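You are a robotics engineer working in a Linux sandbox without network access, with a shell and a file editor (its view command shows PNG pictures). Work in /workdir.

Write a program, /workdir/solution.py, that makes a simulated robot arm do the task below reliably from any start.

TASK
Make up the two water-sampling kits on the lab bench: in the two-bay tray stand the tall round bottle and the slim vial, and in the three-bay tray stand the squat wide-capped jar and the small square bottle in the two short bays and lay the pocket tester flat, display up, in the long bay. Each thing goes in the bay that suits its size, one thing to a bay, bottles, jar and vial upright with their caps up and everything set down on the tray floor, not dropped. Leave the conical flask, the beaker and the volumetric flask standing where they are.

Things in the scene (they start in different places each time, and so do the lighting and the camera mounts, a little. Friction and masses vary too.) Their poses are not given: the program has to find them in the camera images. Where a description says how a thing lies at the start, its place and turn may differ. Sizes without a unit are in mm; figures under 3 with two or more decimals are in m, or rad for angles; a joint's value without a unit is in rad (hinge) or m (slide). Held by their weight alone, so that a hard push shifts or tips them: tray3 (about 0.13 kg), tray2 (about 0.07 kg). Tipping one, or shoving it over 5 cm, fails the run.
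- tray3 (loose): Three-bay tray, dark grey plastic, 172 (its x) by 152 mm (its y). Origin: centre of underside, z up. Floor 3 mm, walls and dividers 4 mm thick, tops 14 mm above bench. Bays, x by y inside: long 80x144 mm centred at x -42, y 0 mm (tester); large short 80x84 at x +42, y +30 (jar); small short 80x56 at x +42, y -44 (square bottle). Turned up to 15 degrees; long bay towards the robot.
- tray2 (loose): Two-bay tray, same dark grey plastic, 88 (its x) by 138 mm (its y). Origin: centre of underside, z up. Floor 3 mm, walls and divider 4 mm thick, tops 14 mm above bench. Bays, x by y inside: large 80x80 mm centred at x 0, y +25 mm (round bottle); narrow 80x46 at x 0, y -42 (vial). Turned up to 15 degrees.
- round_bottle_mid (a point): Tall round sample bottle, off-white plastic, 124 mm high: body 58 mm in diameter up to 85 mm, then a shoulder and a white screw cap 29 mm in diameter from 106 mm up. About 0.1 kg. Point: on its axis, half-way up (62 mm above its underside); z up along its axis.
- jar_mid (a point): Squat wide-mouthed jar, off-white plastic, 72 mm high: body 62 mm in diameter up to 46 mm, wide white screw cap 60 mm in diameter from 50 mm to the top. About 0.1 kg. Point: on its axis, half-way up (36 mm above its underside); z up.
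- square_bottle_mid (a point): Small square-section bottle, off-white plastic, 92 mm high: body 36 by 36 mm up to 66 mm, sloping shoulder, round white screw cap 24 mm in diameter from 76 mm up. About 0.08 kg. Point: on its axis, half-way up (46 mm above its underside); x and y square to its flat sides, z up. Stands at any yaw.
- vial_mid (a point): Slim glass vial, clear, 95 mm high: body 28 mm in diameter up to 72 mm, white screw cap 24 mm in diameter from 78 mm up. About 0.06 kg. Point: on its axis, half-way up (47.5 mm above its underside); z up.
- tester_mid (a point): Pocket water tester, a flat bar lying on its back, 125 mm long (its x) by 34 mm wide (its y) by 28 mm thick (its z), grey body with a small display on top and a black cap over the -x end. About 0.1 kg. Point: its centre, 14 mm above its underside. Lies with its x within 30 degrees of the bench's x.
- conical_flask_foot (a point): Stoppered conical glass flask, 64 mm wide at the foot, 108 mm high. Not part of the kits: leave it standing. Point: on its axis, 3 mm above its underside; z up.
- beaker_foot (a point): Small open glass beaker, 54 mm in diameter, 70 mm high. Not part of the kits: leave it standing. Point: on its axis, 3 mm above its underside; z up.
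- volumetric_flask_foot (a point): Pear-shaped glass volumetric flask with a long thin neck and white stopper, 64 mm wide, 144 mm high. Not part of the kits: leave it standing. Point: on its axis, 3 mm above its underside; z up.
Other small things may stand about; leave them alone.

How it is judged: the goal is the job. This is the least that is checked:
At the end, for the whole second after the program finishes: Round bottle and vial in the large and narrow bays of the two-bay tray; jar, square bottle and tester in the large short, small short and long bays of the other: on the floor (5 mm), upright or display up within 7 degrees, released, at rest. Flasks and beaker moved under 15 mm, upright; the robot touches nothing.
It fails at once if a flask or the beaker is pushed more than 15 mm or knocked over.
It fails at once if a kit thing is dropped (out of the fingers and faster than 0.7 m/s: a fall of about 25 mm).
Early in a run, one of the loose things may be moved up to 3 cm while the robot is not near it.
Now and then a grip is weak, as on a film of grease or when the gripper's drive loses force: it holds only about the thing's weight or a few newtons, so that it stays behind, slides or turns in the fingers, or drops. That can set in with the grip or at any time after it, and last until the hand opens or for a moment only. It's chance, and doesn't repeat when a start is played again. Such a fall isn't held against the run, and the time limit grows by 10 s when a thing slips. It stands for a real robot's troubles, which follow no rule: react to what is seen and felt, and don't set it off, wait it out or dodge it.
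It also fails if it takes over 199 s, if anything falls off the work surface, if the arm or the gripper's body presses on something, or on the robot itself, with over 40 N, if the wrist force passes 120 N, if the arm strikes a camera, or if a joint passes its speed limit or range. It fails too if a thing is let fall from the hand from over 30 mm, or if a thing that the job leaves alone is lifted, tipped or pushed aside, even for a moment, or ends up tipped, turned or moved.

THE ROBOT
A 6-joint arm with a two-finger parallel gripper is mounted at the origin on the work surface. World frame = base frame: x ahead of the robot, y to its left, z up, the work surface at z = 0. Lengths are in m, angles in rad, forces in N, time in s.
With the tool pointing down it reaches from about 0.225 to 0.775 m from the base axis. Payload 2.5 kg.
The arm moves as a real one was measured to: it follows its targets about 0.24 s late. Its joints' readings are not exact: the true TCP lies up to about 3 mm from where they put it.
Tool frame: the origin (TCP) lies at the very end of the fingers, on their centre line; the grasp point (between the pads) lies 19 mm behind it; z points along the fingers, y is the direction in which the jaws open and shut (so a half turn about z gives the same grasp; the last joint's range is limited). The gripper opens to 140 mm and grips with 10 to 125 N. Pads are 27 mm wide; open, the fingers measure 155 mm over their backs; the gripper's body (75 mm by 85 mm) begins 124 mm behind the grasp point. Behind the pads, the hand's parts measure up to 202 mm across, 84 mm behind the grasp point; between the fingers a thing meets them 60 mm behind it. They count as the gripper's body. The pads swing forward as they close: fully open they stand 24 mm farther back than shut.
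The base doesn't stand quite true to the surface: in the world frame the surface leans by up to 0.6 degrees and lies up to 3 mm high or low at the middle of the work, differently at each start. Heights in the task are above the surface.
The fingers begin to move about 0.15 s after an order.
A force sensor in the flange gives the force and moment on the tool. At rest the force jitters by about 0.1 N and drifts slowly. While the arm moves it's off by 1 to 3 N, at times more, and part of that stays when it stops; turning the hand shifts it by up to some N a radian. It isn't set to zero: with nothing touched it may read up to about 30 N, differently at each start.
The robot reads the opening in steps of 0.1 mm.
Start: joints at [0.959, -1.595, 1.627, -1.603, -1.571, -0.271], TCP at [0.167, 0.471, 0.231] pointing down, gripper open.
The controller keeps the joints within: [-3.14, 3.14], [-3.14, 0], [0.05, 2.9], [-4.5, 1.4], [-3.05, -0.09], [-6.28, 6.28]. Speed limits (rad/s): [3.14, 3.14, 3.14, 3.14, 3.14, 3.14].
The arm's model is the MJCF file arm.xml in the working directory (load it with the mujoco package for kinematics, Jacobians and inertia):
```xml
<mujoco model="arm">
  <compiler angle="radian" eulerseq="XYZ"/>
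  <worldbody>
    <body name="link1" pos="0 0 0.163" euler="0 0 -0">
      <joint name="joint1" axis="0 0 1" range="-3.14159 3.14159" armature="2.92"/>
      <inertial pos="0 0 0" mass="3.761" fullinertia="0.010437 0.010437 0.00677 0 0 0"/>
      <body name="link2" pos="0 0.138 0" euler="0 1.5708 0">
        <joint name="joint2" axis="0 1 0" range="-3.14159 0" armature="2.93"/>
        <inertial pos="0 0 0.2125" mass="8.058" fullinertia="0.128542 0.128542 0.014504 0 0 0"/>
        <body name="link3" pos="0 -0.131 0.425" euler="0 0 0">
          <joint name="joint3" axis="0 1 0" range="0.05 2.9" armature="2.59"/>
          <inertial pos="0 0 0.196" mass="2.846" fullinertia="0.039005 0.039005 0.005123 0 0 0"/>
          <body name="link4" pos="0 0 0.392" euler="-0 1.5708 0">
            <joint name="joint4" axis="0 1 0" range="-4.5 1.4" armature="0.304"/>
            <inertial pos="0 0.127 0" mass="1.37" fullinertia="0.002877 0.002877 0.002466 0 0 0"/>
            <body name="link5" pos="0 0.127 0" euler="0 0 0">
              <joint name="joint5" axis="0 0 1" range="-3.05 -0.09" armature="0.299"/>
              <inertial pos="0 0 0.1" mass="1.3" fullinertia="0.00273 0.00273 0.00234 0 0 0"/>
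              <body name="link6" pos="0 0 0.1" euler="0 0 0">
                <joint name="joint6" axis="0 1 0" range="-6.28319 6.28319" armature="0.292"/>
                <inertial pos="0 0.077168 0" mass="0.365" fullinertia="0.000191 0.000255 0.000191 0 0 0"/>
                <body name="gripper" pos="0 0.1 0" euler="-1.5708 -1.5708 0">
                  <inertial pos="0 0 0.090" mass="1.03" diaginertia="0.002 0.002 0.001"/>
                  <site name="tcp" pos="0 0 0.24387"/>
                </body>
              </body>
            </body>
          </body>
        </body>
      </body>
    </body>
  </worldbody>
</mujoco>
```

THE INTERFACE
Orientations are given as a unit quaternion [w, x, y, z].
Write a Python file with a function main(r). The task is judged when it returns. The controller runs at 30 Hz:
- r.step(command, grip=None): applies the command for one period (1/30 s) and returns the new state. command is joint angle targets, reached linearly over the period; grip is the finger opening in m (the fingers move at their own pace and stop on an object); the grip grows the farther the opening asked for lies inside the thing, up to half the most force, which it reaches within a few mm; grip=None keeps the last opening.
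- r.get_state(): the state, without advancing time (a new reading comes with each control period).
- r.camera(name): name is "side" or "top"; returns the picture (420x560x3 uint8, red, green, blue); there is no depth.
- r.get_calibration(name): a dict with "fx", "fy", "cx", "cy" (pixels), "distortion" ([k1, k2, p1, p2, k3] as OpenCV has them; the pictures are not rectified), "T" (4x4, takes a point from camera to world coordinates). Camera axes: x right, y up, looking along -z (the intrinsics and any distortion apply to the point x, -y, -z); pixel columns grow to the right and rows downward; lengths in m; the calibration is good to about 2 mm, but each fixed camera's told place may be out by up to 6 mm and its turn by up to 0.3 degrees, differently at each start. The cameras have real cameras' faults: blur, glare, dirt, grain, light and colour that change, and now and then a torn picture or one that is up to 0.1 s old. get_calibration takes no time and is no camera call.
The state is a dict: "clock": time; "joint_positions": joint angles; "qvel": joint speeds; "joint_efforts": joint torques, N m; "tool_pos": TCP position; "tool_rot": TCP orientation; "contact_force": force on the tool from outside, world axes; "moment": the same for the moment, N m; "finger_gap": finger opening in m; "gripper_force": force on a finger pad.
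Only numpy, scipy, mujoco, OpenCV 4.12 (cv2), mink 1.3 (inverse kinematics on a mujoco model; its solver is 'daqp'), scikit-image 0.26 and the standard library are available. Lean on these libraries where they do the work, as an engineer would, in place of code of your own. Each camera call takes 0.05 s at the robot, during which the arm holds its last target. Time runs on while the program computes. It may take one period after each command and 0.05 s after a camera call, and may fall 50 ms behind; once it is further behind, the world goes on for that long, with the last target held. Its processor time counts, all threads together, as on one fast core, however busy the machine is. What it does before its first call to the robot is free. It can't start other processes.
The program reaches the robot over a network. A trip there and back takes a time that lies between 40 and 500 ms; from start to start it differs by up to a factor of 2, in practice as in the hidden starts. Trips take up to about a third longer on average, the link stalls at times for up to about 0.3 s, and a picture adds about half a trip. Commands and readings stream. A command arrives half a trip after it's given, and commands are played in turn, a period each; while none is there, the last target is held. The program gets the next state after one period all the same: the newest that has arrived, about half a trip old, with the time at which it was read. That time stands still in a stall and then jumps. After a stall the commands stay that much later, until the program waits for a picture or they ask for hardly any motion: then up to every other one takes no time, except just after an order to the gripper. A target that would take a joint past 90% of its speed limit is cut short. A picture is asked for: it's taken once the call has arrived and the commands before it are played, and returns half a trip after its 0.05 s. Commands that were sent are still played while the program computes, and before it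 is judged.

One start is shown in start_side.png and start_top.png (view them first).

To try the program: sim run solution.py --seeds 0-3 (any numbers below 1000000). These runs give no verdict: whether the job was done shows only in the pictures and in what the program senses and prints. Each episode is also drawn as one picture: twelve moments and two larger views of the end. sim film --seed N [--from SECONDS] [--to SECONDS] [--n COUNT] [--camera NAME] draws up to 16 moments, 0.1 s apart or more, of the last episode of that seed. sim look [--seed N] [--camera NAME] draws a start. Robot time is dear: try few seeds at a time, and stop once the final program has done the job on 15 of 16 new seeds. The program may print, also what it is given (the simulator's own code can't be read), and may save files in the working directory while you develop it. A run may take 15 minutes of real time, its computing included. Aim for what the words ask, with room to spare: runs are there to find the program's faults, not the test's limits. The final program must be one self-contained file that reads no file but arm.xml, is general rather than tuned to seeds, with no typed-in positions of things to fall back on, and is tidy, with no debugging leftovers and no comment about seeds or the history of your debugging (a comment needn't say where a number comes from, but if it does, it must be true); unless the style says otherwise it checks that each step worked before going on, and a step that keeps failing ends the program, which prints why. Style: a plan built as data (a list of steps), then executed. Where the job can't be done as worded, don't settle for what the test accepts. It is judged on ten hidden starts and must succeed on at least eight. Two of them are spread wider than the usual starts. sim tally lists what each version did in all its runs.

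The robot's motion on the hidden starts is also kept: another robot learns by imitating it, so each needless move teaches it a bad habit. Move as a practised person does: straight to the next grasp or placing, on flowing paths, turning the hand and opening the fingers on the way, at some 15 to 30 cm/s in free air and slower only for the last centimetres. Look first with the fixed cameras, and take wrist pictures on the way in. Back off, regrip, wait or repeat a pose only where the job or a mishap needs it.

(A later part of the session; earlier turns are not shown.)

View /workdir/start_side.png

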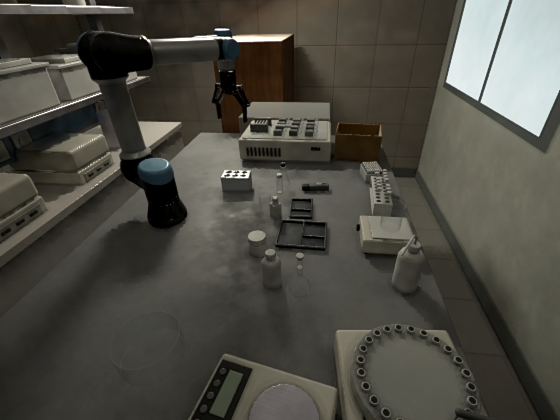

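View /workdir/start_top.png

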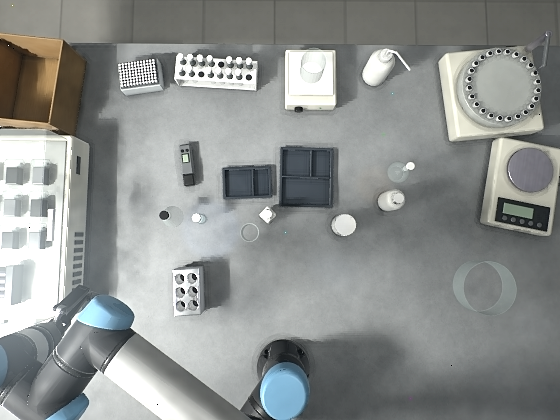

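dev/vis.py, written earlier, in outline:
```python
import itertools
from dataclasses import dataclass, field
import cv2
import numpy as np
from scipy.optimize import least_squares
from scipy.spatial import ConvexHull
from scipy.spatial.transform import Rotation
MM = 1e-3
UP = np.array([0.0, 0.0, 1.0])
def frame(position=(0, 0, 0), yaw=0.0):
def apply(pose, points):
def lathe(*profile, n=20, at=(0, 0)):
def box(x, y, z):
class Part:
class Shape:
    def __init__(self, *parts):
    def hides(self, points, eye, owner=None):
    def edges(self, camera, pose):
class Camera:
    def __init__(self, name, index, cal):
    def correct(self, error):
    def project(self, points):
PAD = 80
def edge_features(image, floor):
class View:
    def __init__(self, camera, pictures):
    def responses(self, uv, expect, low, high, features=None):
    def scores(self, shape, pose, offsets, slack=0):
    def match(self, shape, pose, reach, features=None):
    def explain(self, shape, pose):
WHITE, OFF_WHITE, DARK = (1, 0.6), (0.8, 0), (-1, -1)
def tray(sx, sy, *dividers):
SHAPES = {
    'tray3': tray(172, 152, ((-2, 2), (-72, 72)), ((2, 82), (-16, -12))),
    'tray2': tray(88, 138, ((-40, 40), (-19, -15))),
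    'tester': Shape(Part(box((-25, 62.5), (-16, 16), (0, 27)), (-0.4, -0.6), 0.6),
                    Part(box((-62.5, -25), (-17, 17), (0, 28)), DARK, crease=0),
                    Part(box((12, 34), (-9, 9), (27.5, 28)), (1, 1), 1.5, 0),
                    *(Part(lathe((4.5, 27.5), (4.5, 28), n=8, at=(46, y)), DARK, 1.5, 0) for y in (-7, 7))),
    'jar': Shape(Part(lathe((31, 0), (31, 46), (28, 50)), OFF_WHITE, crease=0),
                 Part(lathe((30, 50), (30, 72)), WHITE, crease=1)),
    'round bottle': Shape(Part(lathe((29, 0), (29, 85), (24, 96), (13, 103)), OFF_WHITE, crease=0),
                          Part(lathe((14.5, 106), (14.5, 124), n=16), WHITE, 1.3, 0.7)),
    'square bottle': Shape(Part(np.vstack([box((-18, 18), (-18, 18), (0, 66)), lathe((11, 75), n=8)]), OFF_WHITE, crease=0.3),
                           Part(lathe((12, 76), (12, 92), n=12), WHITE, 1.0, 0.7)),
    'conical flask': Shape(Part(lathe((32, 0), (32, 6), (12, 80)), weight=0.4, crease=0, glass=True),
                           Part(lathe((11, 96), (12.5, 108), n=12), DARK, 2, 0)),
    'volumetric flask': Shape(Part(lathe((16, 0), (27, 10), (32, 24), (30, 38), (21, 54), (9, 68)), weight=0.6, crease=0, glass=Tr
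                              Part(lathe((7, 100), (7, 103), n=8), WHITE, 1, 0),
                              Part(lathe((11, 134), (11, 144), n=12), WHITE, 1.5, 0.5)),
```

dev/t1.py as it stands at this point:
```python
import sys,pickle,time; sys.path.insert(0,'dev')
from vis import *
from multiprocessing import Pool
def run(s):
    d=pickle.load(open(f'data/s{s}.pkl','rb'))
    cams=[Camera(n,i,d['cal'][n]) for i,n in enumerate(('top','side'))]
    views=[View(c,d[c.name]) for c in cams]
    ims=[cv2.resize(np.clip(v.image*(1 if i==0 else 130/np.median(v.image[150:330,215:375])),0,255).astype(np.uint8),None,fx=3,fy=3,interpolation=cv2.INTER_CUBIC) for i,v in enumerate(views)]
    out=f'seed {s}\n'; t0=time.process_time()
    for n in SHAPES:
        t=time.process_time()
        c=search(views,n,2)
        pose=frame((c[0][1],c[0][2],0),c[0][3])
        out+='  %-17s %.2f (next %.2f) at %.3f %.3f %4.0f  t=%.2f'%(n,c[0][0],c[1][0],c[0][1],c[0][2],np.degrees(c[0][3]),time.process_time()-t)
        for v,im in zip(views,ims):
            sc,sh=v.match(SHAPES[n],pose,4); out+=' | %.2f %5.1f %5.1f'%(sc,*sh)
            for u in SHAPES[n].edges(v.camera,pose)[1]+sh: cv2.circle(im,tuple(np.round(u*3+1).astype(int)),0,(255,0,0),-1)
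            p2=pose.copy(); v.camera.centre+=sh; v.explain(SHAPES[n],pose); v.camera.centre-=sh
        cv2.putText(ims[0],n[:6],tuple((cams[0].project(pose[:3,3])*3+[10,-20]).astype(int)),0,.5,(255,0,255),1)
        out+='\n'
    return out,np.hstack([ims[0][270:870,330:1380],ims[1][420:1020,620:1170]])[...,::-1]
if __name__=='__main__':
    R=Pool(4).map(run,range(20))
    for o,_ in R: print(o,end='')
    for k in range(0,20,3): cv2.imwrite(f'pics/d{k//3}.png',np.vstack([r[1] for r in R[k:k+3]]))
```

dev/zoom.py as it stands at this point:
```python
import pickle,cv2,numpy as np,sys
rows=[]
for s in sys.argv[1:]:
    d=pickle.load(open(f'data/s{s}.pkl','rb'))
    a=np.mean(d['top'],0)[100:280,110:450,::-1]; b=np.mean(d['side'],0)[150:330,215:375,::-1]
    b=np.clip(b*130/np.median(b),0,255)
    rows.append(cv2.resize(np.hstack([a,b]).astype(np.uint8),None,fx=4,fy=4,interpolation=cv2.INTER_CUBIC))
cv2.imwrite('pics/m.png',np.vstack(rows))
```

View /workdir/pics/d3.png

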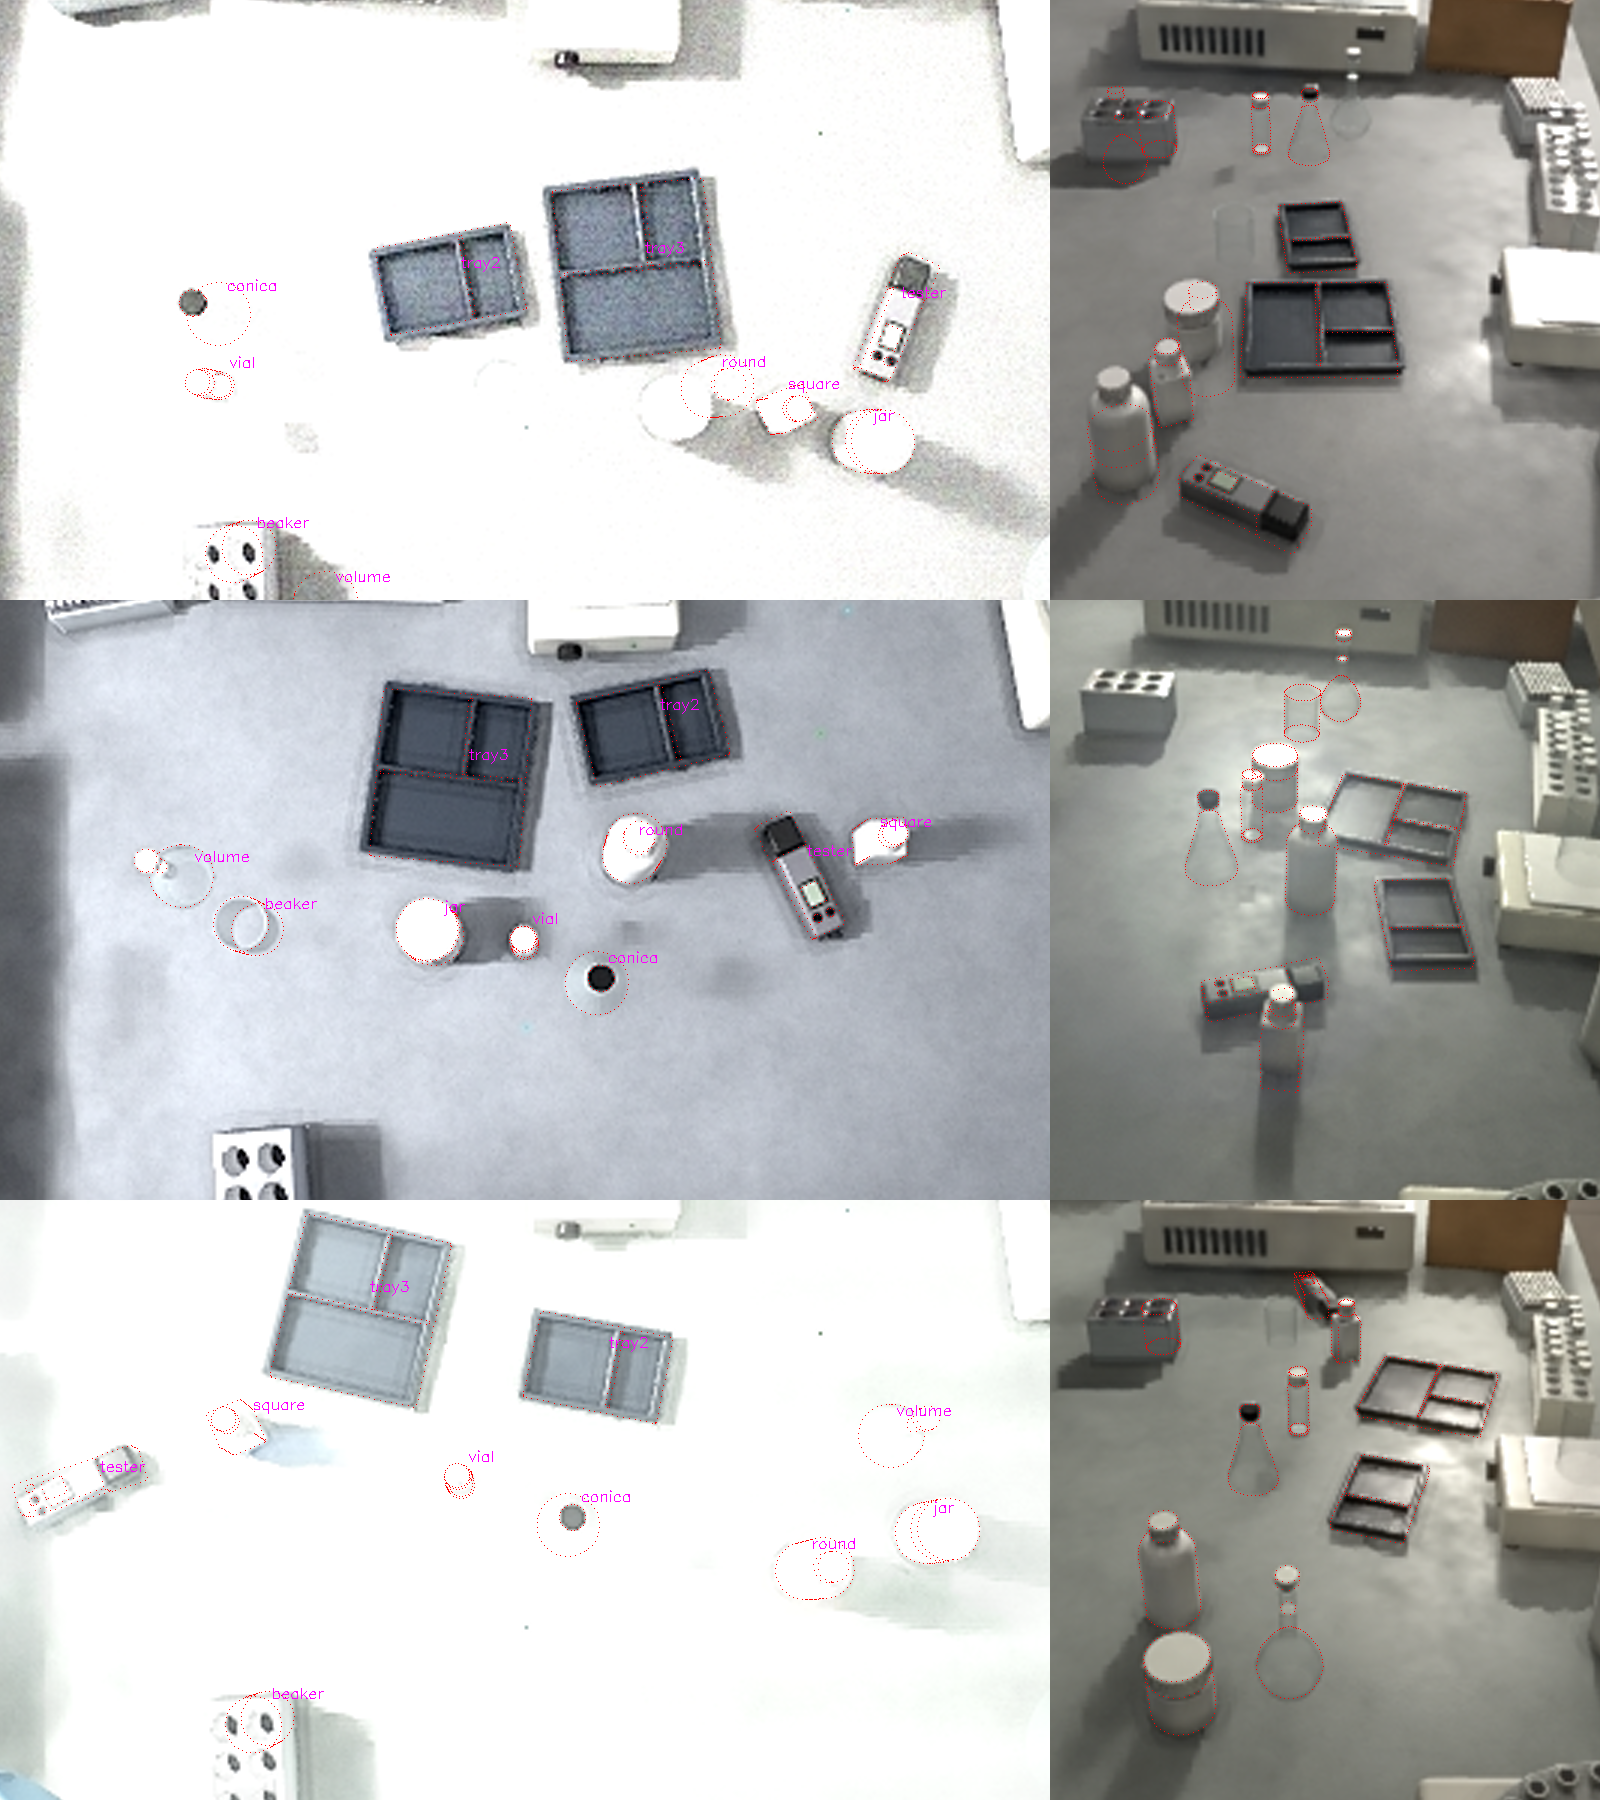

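```bash
cd /workdir; export OMP_NUM_THREADS=1 OPENBLAS_NUM_THREADS=1; python dev/t1.py > /tmp/t1.txt; cat > dev/avg.py <<'E'
import sys,pickle,re; sys.path.insert(0,'dev')
from vis import *
txt=open('/tmp/t1.txt').read().split('seed ')[1:]
acc={}
for blk in txt:
    s=int(blk.split()[0]); d=pickle.load(open(f'data/s{s}.pkl','rb'))
    if s in (9,11,18): continue
    cams=[Camera(n,i,d['cal'][n]) for i,n in enumerate(('top','side'))]
    det={}
    for l in blk.split('\n')[1:-1]:
        n=l[2:19].strip(); v=[float(x) for x in re.findall(r'-?\d+\.?\d*',l[19:])]; det[n]=v
    off=np.mean([np.array(det[n][10:12]) for n in('jar','conical flask')],0)
    im=np.log(np.mean(d['side'],(0,3)).astype(np.float32)+10)
    for n,v in det.items():
        if n in('tray3','tray2','tester') or v[6]<(.33 if n=='beaker' else .5) or v[3]>.25: continue
        p=np.array([v[2],v[3],0]); r=p-cams[1].position; r[2]=0; r/=np.linalg.norm(r); side=np.array([r[1],-r[0],0])
        z,a=np.mgrid[.18:-.04:-.0005,-.05:.05:.0005]
        uv=cams[1].project(p+a[...,None]*side+z[...,None]*UP)+[v[10],off[1] if n in('round bottle','square bottle') else v[11]]
        pt=cv2.remap(im,uv.astype(np.float32),None,cv2.INTER_CUBIC); acc.setdefault(n,[]).append(pt-np.median(pt))
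out=[]
for n,a in acc.items():
    m=np.median(a,0); g=np.clip(128+m*(200 if n in('jar','round bottle','square bottle') else 500),0,255).astype(np.uint8)
    g=cv2.cvtColor(cv2.resize(g,None,fx=1.4,fy=2),cv2.COLOR_GRAY2BGR)
    for z in range(0,170,20): y=int((180-z)*4); cv2.line(g,(0,y),(20,y),(0,0,255)); cv2.putText(g,str(z),(20,y),0,.4,(0,0,255))
    for x in range(-40,41,10): cv2.line(g,(int(140+x*2.8),870),(int(140+x*2.8),880),(0,0,255))
    cv2.putText(g,n+str(len(a)),(5,15),0,.5,(0,0,255)); out.append(g)
cv2.imwrite('pics/m.png',np.hstack(out))
E
python dev/avg.py
```

View /workdir/pics/m.png

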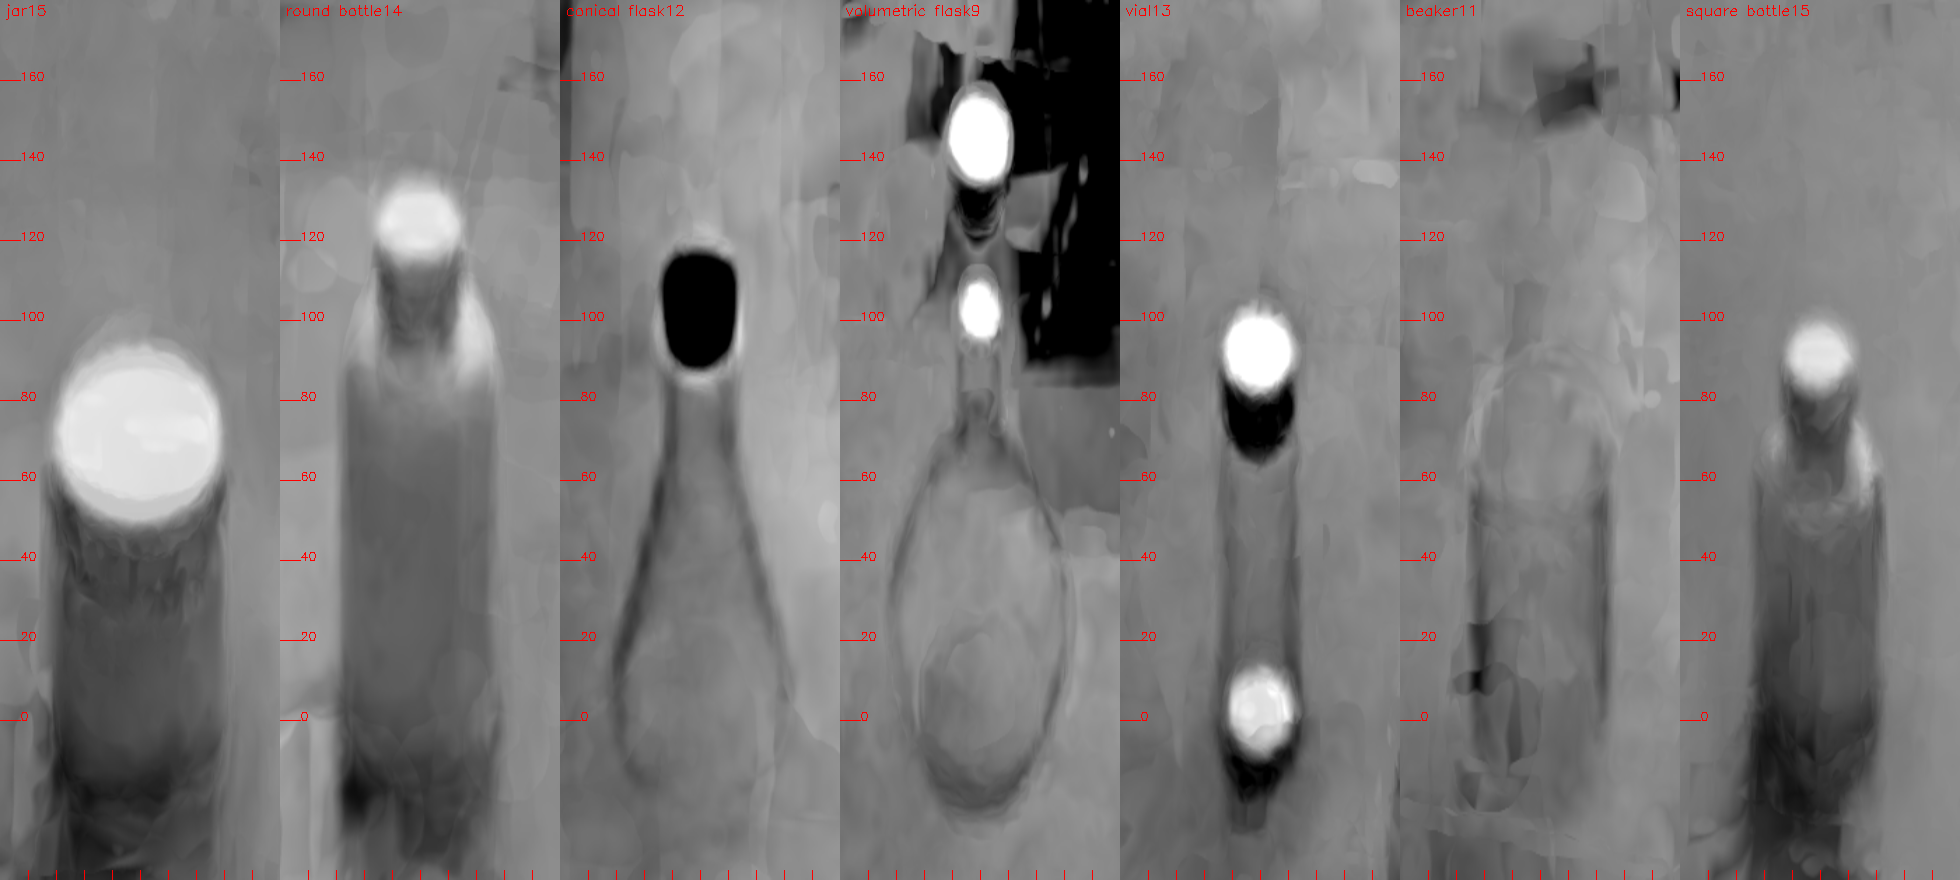

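```bash
cd /workdir; mkdir -p src; cat > src/10_head.py <<'E'
"""Makes up the two water-sampling kits.

Things are found by matching the edges of their models in both fixed cameras. The cameras'
poses are refined against each other and against the blue cap on the arm's wrist. The job is
planned as a list of steps; each step checks its outcome, and a mishap leads to a new plan.
Lengths are in m, except in the tables of shapes and grips, which are in mm.
"""
import itertools
from collections import Counter
from dataclasses import dataclass, field

import cv2
import mink
import mujoco
import numpy as np
from scipy.optimize import least_squares
from scipy.spatial import ConvexHull
from scipy.spatial.transform import Rotation

cv2.setNumThreads(1)
MM = 1e-3
DT = 1 / 30
UP = np.array([0.0, 0.0, 1.0])


class Mishap(Exception):
    """A step did not have the outcome it should."""


E
cat > src/20_shapes.py <<'E'
# ---------------------------------------------------------------- geometry

def frame(position=(0, 0, 0), yaw=0.0):
    c, s = np.cos(yaw), np.sin(yaw)
    x, y, z = position
    return np.array([[c, -s, 0, x], [s, c, 0, y], [0, 0, 1, z], [0, 0, 0, 1.0]])


def turn(axis, angle):
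    pose = np.eye(4)
    pose[:3, :3] = Rotation.from_euler(axis, angle).as_matrix()
    return pose


def apply(pose, points):
    return points @ pose[:3, :3].T + pose[:3, 3]


def dots(a, b):
    return np.einsum('ij,ij->i', a, b)


def lathe(*profile, n=20, at=(0, 0)):
    """Points of a body of revolution, from (radius, height) pairs in mm."""
    a = np.linspace(0, 2 * np.pi, n, endpoint=False)
    return MM * np.vstack([np.c_[at[0] + r * np.cos(a), at[1] + r * np.sin(a), np.full(n, z)]
                           for r, z in profile])


def box(x, y, z):
    """Corners of a box, from its extents in mm."""
    return MM * np.array(list(itertools.product(x, y, z)), float)


def grid(half, step):
    """A square of level offsets about zero."""
    a = step * np.arange(-round(half / step), round(half / step) + 1)
    return np.stack(np.broadcast_arrays(a[:, None], a[None, :], 0.0), -1)


# ---------------------------------------------------------------- models of the things

# Brightness against the bench, -1 to 1: of a face that looks up, of an upright face in the
# top camera, and of an upright face in the side camera.
WHITE, GREY, BLACK = (1, 0.7, -0.3), (-0.2, -0.8, -0.9), (-1, -1, -1)
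BRIGHT, PLAIN = (1, 1, 1), (0, 0, 0)


@dataclass
class Part:
    """A convex piece of a thing, with the weights of its outline and of its sharp inner edges."""
    points: np.ndarray
    tone: tuple = PLAIN
    outline: float = 1.0
    crease: float = 0.0
    opaque: bool = True


def marking(points, tone, weight):
    return Part(points, tone, weight, opaque=False)


class Shape:
    """Convex parts, with their edges cut into short pieces to be looked for in a picture."""

    def __init__(self, *parts):
        self.parts = parts
        self.points = np.vstack([part.points for part in parts])
        self.height = self.points[:, 2].max()
        self.middle = UP * self.height / 2
        self.solids, pieces = [], []
        for index, part in enumerate(parts):
            hull = ConvexHull(part.points)
            if part.opaque:
                self.solids.append((index, np.unique(hull.equations.round(6), axis=0)))
            for (face, corner), other in np.ndenumerate(hull.neighbors):
                n1, n2 = hull.equations[[face, other], :3]
                if other < face or n1 @ n2 > 0.9999:
                    continue
                a, b = part.points[np.delete(hull.simplices[face], corner)]
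                count = int(np.ceil(np.linalg.norm(b - a) / (6 * MM)))
                step = (b - a) / count
                pieces += [(a + (i + 0.5) * step, step, n1, n2, index, part.tone, part.outline,
                            part.crease * (n1 @ n2 < 0.5)) for i in range(count)]
        (self.at, self.step, self.n1, self.n2, self.part, self.tone, self.outline,
         self.crease) = map(np.array, zip(*pieces))

    def unhidden(self, pieces, eye):
        """Those edge pieces whose line of sight passes through no other part."""
        hidden = np.zeros(len(pieces), bool)
        for index, planes in self.solids:
            here = self.at[pieces] @ planes[:, :3].T + planes[:, 3] + 0.2 * MM
            there = planes[:, :3] @ eye + planes[:, 3]
            t = here / (here - there + 1e-12)
            enter = np.where(here > there, t, 0).max(1, initial=0)
            leave = np.where(here < there, t, 1).min(1, initial=1)
            hidden |= (enter < leave) & (self.part[pieces] != index)
        return pieces[~hidden]

    def edges(self, camera, pose):
        """Pixels of the visible edge pieces, and the edge features expected at each."""
        rotation = pose[:3, :3]
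        eye = (camera.position - pose[:3, 3]) @ rotation
        front1, front2 = dots(eye - self.at, self.n1) > 0, dots(eye - self.at, self.n2) > 0
        weight = np.where(front1 != front2, self.outline, self.crease * front1)
        k = self.unhidden(np.flatnonzero(weight), eye)
        at, n1, n2 = apply(pose, self.at[k]), self.n1[k] @ rotation.T, self.n2[k] @ rotation.T
        step = self.step[k] @ rotation.T
        across = np.cross(step, at - camera.position)
        across *= np.sign(dots(across, n1 - n2) * (front1[k] & front2[k])
                          - dots(across, n1 + n2) * (front1[k] * 1 - front2[k]))[:, None]
        pixels = camera.project(at)
        along = camera.project(at + step) - pixels
        length = np.linalg.norm(along, axis=1) + 1e-9
        normal = along[:, ::-1] * (-1, 1) / length[:, None]
        nx, ny = normal.T * np.sign(dots(normal, camera.project(at + across) - pixels))
        up, upright = self.tone[k, 0], self.tone[k, 1 + camera.index]
        tone1, tone2 = (upright + (up - upright) * np.clip(1.3 * n[:, 2], 0, 1) for n in (n1, n2))
        contrast = np.clip(tone1 * front1[k] - tone2 * front2[k], -1, 1)
        expected = np.c_[contrast * nx, contrast * ny, 0.5 * (nx * nx - ny * ny), nx * ny]
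        weight = weight[k] * length
        return pixels, expected * (weight / (weight @ (0.5 + np.abs(contrast))))[:, None]


def tray(length, width, *dividers):
    return Shape(Part(box((-length / 2, length / 2), (-width / 2, width / 2), (0, 14)), BLACK),
                 *(marking(box(x, y, (13.9, 14.3)), PLAIN, 0.5) for x, y in dividers))


SHAPES = {
    'three-bay tray': tray(172, 152, ((-2, 2), (-72, 72)), ((2, 82), (-16, -12))),
    'two-bay tray': tray(88, 138, ((-40, 40), (-19, -15))),
    'tester': Shape(
        Part(box((-25, 62.5), (-16, 16), (0, 27)), GREY, 0.6, 0.4),
        Part(box((-62.5, -25), (-17, 17), (0, 28)), BLACK),
        marking(box((12, 34), (-9, 9), (27.5, 28)), BRIGHT, 1.5),
        *(marking(lathe((4.5, 27.5), (4.5, 28), n=8, at=(46, y)), BLACK, 1.5) for y in (-7, 7))),
    'jar': Shape(
        Part(lathe((31, 0), (31, 46), (28, 50)), WHITE, 0.8),
        Part(lathe((30, 50), (30, 72)), WHITE, 1.0, 1.0)),
    'round bottle': Shape(
        Part(lathe((29, 0), (29, 85), (24, 96), (13, 103)), WHITE),
        Part(lathe((14.5, 106), (14.5, 124), n=16), WHITE, 1.2, 1.2)),
    'square bottle': Shape(
        Part(np.vstack([box((-18, 18), (-18, 18), (0, 66)), lathe((11, 75), n=8)]), WHITE, 1.0, 0.4),
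        Part(lathe((12, 76), (12, 92), n=12), WHITE, 1.0, 1.0)),
    'vial': Shape(
        Part(lathe((14, 0), (14, 72), n=12), PLAIN, 0.7, opaque=False),
        marking(lathe((11, 2.5), (11, 3), n=12), BRIGHT, 1.0),
        Part(lathe((12, 78), (12, 95), n=12), WHITE, 1.2, 1.2)),
    'conical flask': Shape(
        Part(lathe((30, 0), (32, 6), (12, 72)), PLAIN, 0.6, opaque=False),
        Part(lathe((12, 72), (12, 96), n=12), PLAIN, 0.1, opaque=False),
        Part(lathe((11, 96), (12.5, 108), n=12), BLACK, 2.0)),
    'volumetric flask': Shape(
        Part(lathe((16, 0), (27, 10), (32, 26), (30, 40), (21, 56), (8, 70)), PLAIN, 1.0, opaque=False),
        Part(lathe((8, 70), (9, 130), n=12), PLAIN, 0.1, opaque=False),
        marking(lathe((7, 102.5), (7, 103), n=8), BRIGHT, 1.2),
        Part(lathe((10, 132), (11.5, 144), n=12), WHITE, 1.4, 1.4)),
    'beaker': Shape(
        Part(lathe((26, 0), (26, 70)), PLAIN, 1.0, 0.5, opaque=False)),
}
TRAYS = ('three-bay tray', 'two-bay tray')
GLASSWARE = ('conical flask', 'volumetric flask', 'beaker')

# The turns worth trying for a thing that is not round.
YAWS = {'three-bay tray': np.radians(np.arange(-16, 17, 8)),
        'two-bay tray': np.radians(np.arange(-16, 17, 8)),
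        'tester': np.radians(np.arange(0, 360, 15)),
        'square bottle': np.radians(np.arange(0, 90, 30))}

# The blue cap on the wrist, in the frame of link5: its axis is the tool's.
WRIST_CAP = Shape(Part(lathe((39, 0), (38, 14), (36, 20), (31, 23)), BRIGHT))


E
cat > src/30_vision.py <<'E'
# ---------------------------------------------------------------- pictures

PAD = 100  # blank pixels round the feature images


class Camera:
    def __init__(self, name, index, calibration):
        self.name, self.index = name, index
        self.focal = np.array([calibration['fx'], calibration['fy']])
        self.centre = np.array([calibration['cx'], calibration['cy']])
        self.told = np.array(calibration['T'], float)
        self.correct(np.zeros(6))

    def correct(self, error):
        """Shifts and turns the camera from its told pose."""
        self.error = error
        self.position = self.told[:3, 3] + error[:3]
        self.axes = cv2.Rodrigues(error[3:])[0] @ self.told[:3, :3] * (1, -1, -1)

    def depth(self, point):
        return (point - self.position) @ self.axes[:, 2]

    def project(self, points):
        p = (points - self.position) @ self.axes
        return p[..., :2] / p[..., 2:] * self.focal + self.centre


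def edge_features(image, faintest):
    """Per pixel: the contrast-normalised gradient, and the same with its sign squared away."""
    image = cv2.GaussianBlur(image, (0, 0), 0.6)
    gx, gy = (cv2.Scharr(image, cv2.CV_32F, *order, scale=1 / 32) for order in ((1, 0), (0, 1)))
    energy = gx * gx + gy * gy
    floor = faintest ** 2 + 3 * float(np.median(energy[::4, ::4]))
    scale = 1 / np.sqrt(0.5 * energy + 0.7 * cv2.GaussianBlur(energy, (0, 0), 1.5) + floor)
    gx, gy = gx * scale, gy * scale
    features = cv2.GaussianBlur(cv2.merge([gx, gy, gx * gx - gy * gy, 2 * gx * gy]), (0, 0), 0.6)
    return cv2.copyMakeBorder(features, PAD, PAD, PAD, PAD, cv2.BORDER_CONSTANT)


def correlate(features, pixels, expected, low, high):
    """How well the edges match for every whole-pixel shift from low to high."""
    corner = np.floor(pixels.min(0)).astype(int)
    width, height = np.floor(pixels.max(0)).astype(int) - corner + 2
    (x0, y0), (x1, y1) = corner + low + PAD, corner + high + PAD + (width, height)
    if min(x0, y0) < 0 or x1 > features.shape[1] or y1 > features.shape[0]:
        return np.zeros((high - low + 1)[::-1], np.float32)
    columns = np.maximum(0, 1 - np.abs(pixels[:, :1] - corner[0] - np.arange(width)))
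    rows = np.maximum(0, 1 - np.abs(pixels[:, 1:] - corner[1] - np.arange(height)))
    template = rows.T @ (columns[:, :, None] * expected[:, None, :]).reshape(len(pixels), -1)
    template = template.reshape(height, width, 4).astype(np.float32)
    return cv2.matchTemplate(features[y0:y1, x0:x1], template, cv2.TM_CCORR)


def best_shift(features, pixels, expected, reach):
    """The best match within reach pixels: its score, and its shift to a fraction of a pixel."""
    limit = np.full(2, reach + 1)
    response = correlate(features, pixels, expected, -limit, limit)
    j, i = np.unravel_index(response[1:-1, 1:-1].argmax(), (2 * reach + 1,) * 2)
    near = response[j:j + 3, i:i + 3]
    before, after = near[(1, 0), (0, 1)], near[(1, 2), (2, 1)]
    fraction = (after - before) / np.maximum(2 * (2 * near[1, 1] - before - after), 1e-6)
    return float(near[1, 1]), np.array([i, j]) - reach + np.clip(fraction, -1, 1)


class View:
    """What one camera saw, with the parts of the picture that the arm covers left out."""

    def __init__(self, camera, pictures, limbs):
        self.camera = camera
        self.image = np.mean(np.array(pictures, np.float32), axis=0)
        self.features = edge_features(np.log(cv2.cvtColor(self.image, cv2.COLOR_RGB2GRAY) + 10), 0.008)
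        self.arm = np.zeros(self.features.shape[:2], np.uint8)
        for points in limbs:
            self.paint(self.arm, points)
        self.features[self.arm > 0] = 0
        self.covered = self.arm

    def paint(self, mask, points):
        pixels = np.round(self.camera.project(points) + PAD).astype(np.int32)
        cv2.fillConvexPoly(mask, cv2.convexHull(pixels), 1)

    def silhouette(self, things):
        mask = np.zeros_like(self.arm)
        for shape, pose in things:
            for part in shape.parts:
                if part.opaque:
                    self.paint(mask, apply(pose, part.points))
        return cv2.dilate(mask, np.ones((3, 3)))

    def explain(self, shape, pose):
        """Wipes out a thing that has been found, so that its edges mislead no later search."""
        mask = self.silhouette([(shape, pose)])
        for pixel in np.round(shape.edges(self.camera, pose)[0] + PAD).astype(int):
            cv2.circle(mask, tuple(pixel), 1, 1, -1)
        self.features[mask > 0] = 0

    def visible_edges(self, shape, pose):
        """The thing's edges that nothing covers, and the share of the whole that they make up."""
        pixels, expected = shape.edges(self.camera, pose)
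        u, v = np.clip(np.round(pixels + PAD).astype(int), 0, np.array(self.covered.shape[::-1]) - 1).T
        free = self.covered[v, u] == 0
        weight = np.linalg.norm(expected, axis=1)
        return pixels, expected * free[:, None], weight @ free / weight.sum()

    def scores(self, shape, pose, offsets, slack=0):
        """How well the thing matches at each offset from the pose, give or take slack pixels."""
        pixels, expected = shape.edges(self.camera, pose)
        middle = apply(pose, shape.middle)
        shifts = self.camera.project(middle + offsets) - self.camera.project(middle)
        corners = shifts[(0, 0, -1, -1), (0, -1, 0, -1)]
        low = np.floor(corners.min(0)).astype(int) - slack - 2
        high = np.ceil(corners.max(0)).astype(int) + slack + 2
        response = correlate(self.features, pixels, expected, low, high)
        if slack:
            response = cv2.dilate(response, np.ones((2 * slack + 1,) * 2))
        return cv2.remap(response, (shifts - low).astype(np.float32), None, cv2.INTER_CUBIC)

    def clutter(self, shape, pose):
        """The density of edges in and round the thing's image, its own edges left out."""
        pixels = np.round(shape.edges(self.camera, pose)[0] + PAD).astype(np.int32)
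        (x0, y0), (x1, y1) = np.maximum(pixels.min(0) - 6, 0), pixels.max(0) + 7
        strength = np.linalg.norm(self.features[y0:y1, x0:x1, :2], axis=2)
        mask = np.ones(strength.shape, np.uint8)
        for pixel in pixels - (x0, y0):
            cv2.circle(mask, tuple(pixel), 2, 0, -1)
        return cv2.mean(strength ** 2, mask)[0]


# ---------------------------------------------------------------- the bench and what is on it

REACH = (0.25, 0.77)      # distances from the base at which things are looked for
HALF_WIDTH = 0.52         # and how far to either side
WORK_MIDDLE = np.array([0.5, 0.0])


@dataclass
class Thing:
    """A thing at one place: its position is worked out from the sightings of its middle."""
    name: str
    xy: np.ndarray
    yaw: float = 0.0
    posture: np.ndarray = field(default_factory=frame)
    score: float = 0.0
    sightings: list = field(default_factory=list)

    @property
    def shape(self):
        return SHAPES[self.name]

    def footprint(self):
        """A segment and a radius that fit inside the thing's outline on the bench."""
        points = apply(self.posture, self.shape.points)[:, :2]
        half = np.ptp(points, axis=0) / 2
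        spine = np.linspace(-1, 1, 7)[:, None] * np.append(half - half.min(), 0)
        return apply(frame((*self.xy, 0), self.yaw), spine), half.min()

    def overlaps(self, other):
        (a, ra), (b, rb) = self.footprint(), other.footprint()
        return np.linalg.norm(a[:, None] - b, axis=2).min() < ra + rb - 6 * MM


class Bench:
    """The estimate of the cameras, of the surface and of the things on it."""

    def __init__(self, cameras):
        self.cameras = cameras
        self.surface = np.zeros(3)  # height at the middle of the work, and slopes
        self.things = {}
        self.wrist_sightings = []
        self.level_changes = []

    def level(self, xy):
        return self.surface[0] + (xy - WORK_MIDDLE) @ self.surface[1:]

    def pose(self, thing):
        return frame((*thing.xy, self.level(thing.xy)), thing.yaw) @ thing.posture

    def middle(self, thing):
        return apply(self.pose(thing), thing.shape.middle)

    def adjust(self):
        """Fits cameras, surface and positions to all sightings, within the stated tolerances."""
        things = [thing for thing in self.things.values() if thing.sightings]
        heights = np.array([apply(t.posture, t.shape.middle)[2] for t in things])
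        spread = np.r_[np.tile([3 * MM] * 3 + [0.0025] * 3, 2), 2 * MM, 0.005, 0.005]
        wrist = np.reshape([point for _, point, _ in self.wrist_sightings], (-1, 3))
        seen = [(index, k, pixel, sigma) for k, t in enumerate(things) for index, pixel, sigma in t.sightings]
        seen += [(index, len(things) + k, pixel, 0.8) for k, (index, _, pixel) in enumerate(self.wrist_sightings)]
        indices, owners, pixels, sigmas = map(np.array, zip(*seen))

        def residuals(x):
            self.cameras[0].correct(x[:6])
            self.cameras[1].correct(x[6:12])
            self.surface, xy = x[12:15], x[15:].reshape(-1, 2)
            points = np.vstack([np.c_[xy, self.level(xy) + heights], wrist])
            misses = np.array([c.project(points) for c in self.cameras])[indices, owners] - pixels
            misses /= sigmas[:, None]
            felt = [(self.level(b) - self.level(a) - rise) / (1.5 * MM) for a, b, rise in self.level_changes]
            return np.r_[x[:15] / spread, (misses / (1 + (misses / 2) ** 2) ** 0.35).ravel(), felt]

        start = np.concatenate([c.error for c in self.cameras] + [self.surface] + [t.xy for t in things])
        best = least_squares(residuals, start, x_scale=MM, ftol=1e-3, max_nfev=10).x
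        residuals(best)
        for thing, xy in zip(things, best[15:].reshape(-1, 2)):
            thing.xy = xy

    def sight_wrist(self, views, pose):
        """Notes where each camera sees the wrist cap, whose pose the joints give."""
        for view in views:
            blue = edge_features(view.image[..., 2] - view.image[..., 0], 1.0)
            score, shift = best_shift(blue, *WRIST_CAP.edges(view.camera, pose), reach=6)
            if score > 0.4:
                point = apply(pose, WRIST_CAP.middle)
                self.wrist_sightings.append((view.camera.index, point, view.camera.project(point) + shift))

    def sight(self, views, thing, reach=1):
        """Notes where each camera that has a fair view of the thing sees its middle."""
        middle, sightings = self.middle(thing), []
        for view, pixels, expected, share in self.outlook(views, thing):
            score, shift = best_shift(view.features, pixels, expected, reach)
            if share > 0.35 and score > 0.17:
                sightings.append((view.camera.index, view.camera.project(middle) + shift, 0.2 / score))
        return sightings

    def outlook(self, views, thing):
        """Per view: the thing's edges, less those behind the arm or behind nearer things."""
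        for view in views:
            depth = np.inf if thing.name in TRAYS else view.camera.depth(self.middle(thing))
            nearer = [(t.shape, self.pose(t)) for t in self.things.values() if t.name != thing.name
                      and t.name not in TRAYS and view.camera.depth(self.middle(t)) < depth]
            view.covered = view.arm | view.silhouette(nearer)
            yield view, *view.visible_edges(thing.shape, self.pose(thing))

    def sweep(self, views, thing, offsets, yaws, slack=0):
        """The thing at the best of these offsets and yaws."""
        trials = []
        for yaw in yaws:
            pose = self.pose(Thing(thing.name, thing.xy, yaw, thing.posture))
            total = sum(v.scores(thing.shape, pose, offsets, slack * v.camera.index) for v in views)
            k = np.unravel_index(total.argmax(), total.shape)
            trials.append(Thing(thing.name, thing.xy + offsets[k][:2], yaw, thing.posture, float(total[k])))
        return max(trials, key=lambda trial: trial.score)

    def refine(self, views, thing, slack=0):
        """The best fit close to a rough one."""
        if thing.name not in YAWS:
            return self.sweep(views, thing, grid(6 * MM, MM / 2), [thing.yaw], slack)
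        step = np.diff(YAWS[thing.name])[0]
        for share in (2, 4, 8):
            yaws = thing.yaw + np.array([-1, 0, 1]) * step / share
            thing = self.sweep(views, thing, grid(6 * MM, MM / 2), yaws, slack)
        return thing

    def candidates(self, views, name, count, slack):
        """The likeliest places of a thing anywhere in reach. Flat things show best from above."""
        flat = SHAPES[name].height < 40 * MM
        half = 0.14 if flat else 0.07
        offsets, peaks = grid(half, 2.5 * MM), []
        for xy in itertools.product(np.arange(0.21 + half, REACH[1], 2 * half),
                                    np.arange(half - 0.56, 0.56, 2 * half)):
            places = offsets[..., :2] + xy
            radius = np.linalg.norm(places, axis=2)
            allowed = (radius > REACH[0]) & (radius < REACH[1]) & (np.abs(places[..., 1]) < HALF_WIDTH)
            if not allowed.any():
                continue
            for yaw in YAWS.get(name, [0.0]):
                pose = self.pose(Thing(name, np.array(xy), yaw))
                total = allowed * sum(v.scores(SHAPES[name], pose, offsets, slack * v.camera.index)
                                      for v in views[:1 if flat else 2])
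                for _ in range(2):
                    _, score, _, (j, i) = cv2.minMaxLoc(total)
                    peaks.append(Thing(name, places[i, j], yaw, score=score))
                    cv2.circle(total, (j, i), 12, 0, -1)
        found = []
        for peak in sorted(peaks, key=lambda peak: -peak.score):
            if len(found) < count and all(np.linalg.norm(peak.xy - f.xy) > 0.03 for f in found):
                found.append(peak)
        found = [self.refine(views, peak, slack) for peak in found if peak.score > 0.45 * found[0].score]
        for thing in found:
            thing.score -= 0.6 * sum(v.clutter(thing.shape, self.pose(thing)) for v in views)
        return sorted(found, key=lambda thing: -thing.score)

    def assign(self, options):
        """One candidate per thing, no two in the same place, with the best total score."""
        best_total, best = -np.inf, []

        def extend(chosen, total):
            nonlocal best_total, best
            rest = options[len(chosen):]
            if total + sum(max([0] + [t.score for t in some]) for some in rest) <= best_total:
                return
            if not rest:
                best_total, best = total, chosen
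                return
            taken = [t for t in chosen if t] + list(self.things.values())
            for thing in rest[0]:
                if not any(thing.overlaps(other) for other in taken):
                    extend(chosen + [thing], total + thing.score)
            extend(chosen + [None], total)

        extend([], 0.0)
        return [thing for thing in best if thing]

    def survey(self, views):
        """Finds everything, the plainest things first."""
        whole = [view.features.copy() for view in views]
        groups = ((TRAYS, 2, 3),
                  (('tester', 'jar', 'round bottle', 'conical flask'), 4, 1),
                  (('square bottle', 'vial', 'volumetric flask'), 4, 1),
                  (('beaker',), 4, 1))
        for names, count, slack in groups:
            found = self.assign([self.candidates(views, name, count, slack) for name in names])
            self.things.update((thing.name, thing) for thing in found)
            for thing in found:
                thing.sightings = self.sight(views, thing, slack + 1)
            self.adjust()
            for view, thing in itertools.product(views, found):
                view.explain(thing.shape, self.pose(thing))
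        for view, features in zip(views, whole):
            view.features = features
        for name, thing in self.things.items():
            thing.yaw = self.refine(views, thing).yaw
            thing.sightings = self.sight(views, thing)
        self.adjust()


E
cat > dev/t2.py <<'E'
import sys,pickle,time,glob
exec(''.join(open(f).read() for f in sorted(glob.glob('src/[123]0*.py'))))
from multiprocessing import Pool
def draw(b,views):
    ims=[cv2.resize(np.clip(v.image*(1 if i==0 else 130/np.median(v.image[150:330,215:375])),0,255).astype(np.uint8),None,fx=3,fy=3,interpolation=cv2.INTER_CUBIC) for i,v in enumerate(views)]
    for n,t in b.things.items():
        for v,im in zip(views,ims):
            for u in t.shape.edges(v.camera,b.pose(t))[0]: cv2.circle(im,tuple(np.round(u*3+1).astype(int)),0,(255,0,0),-1)
        cv2.putText(ims[0],n[:6],tuple((views[0].camera.project(b.middle(t))*3+[10,-25]).astype(int)),0,.5,(255,0,255),1)
    return np.hstack([ims[0][270:870,300:1400],ims[1][420:1020,620:1170]])[...,::-1]
def run(s):
    d=pickle.load(open(f'data/s{s}.pkl','rb'))
    cams=[Camera(n,i,d['cal'][n]) for i,n in enumerate(('top','side'))]
    t0=time.process_time()
    views=[View(c,d[c.name][:3],[]) for c in cams]
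    b=Bench(cams); C={}
    oc=b.candidates
    def cand(v,n,*a):
        t=time.process_time(); C[n]=oc(v,n,*a); C[n+'t']=time.process_time()-t; return C[n]
    b.candidates=cand
    b.survey(views)
    out=f'seed {s} t={time.process_time()-t0:.2f}\n'
    for n,t in b.things.items():
        out+='  %-17s %.2f (next %.2f) at %.3f %.3f %4.0f t=%.2f'%(n,t.score,max([c.score for c in C[n] if c is not t and np.linalg.norm(c.xy-t.xy)>.02],default=0),*t.xy,np.degrees(t.yaw),C[n+'t'])
        for i,p,sg in t.sightings: out+=' | %d %.2f %5.1f %5.1f'%(i,.2/sg,*(p-cams[i].project(b.middle(t))))
        out+='\n'
    return out,draw(b,views)
if __name__=='__main__':
    S=[int(a) for a in sys.argv[1:]] or range(20)
    R=Pool(4).map(run,S)
    for o,_ in R: print(o,end='')
    for k in range(0,len(R),3): cv2.imwrite(f'pics/d{k//3}.png',np.vstack([r[1] for r in R[k:k+3]]))
E
export OMP_NUM_THREADS=1 OPENBLAS_NUM_THREADS=1; python dev/t2.py
```

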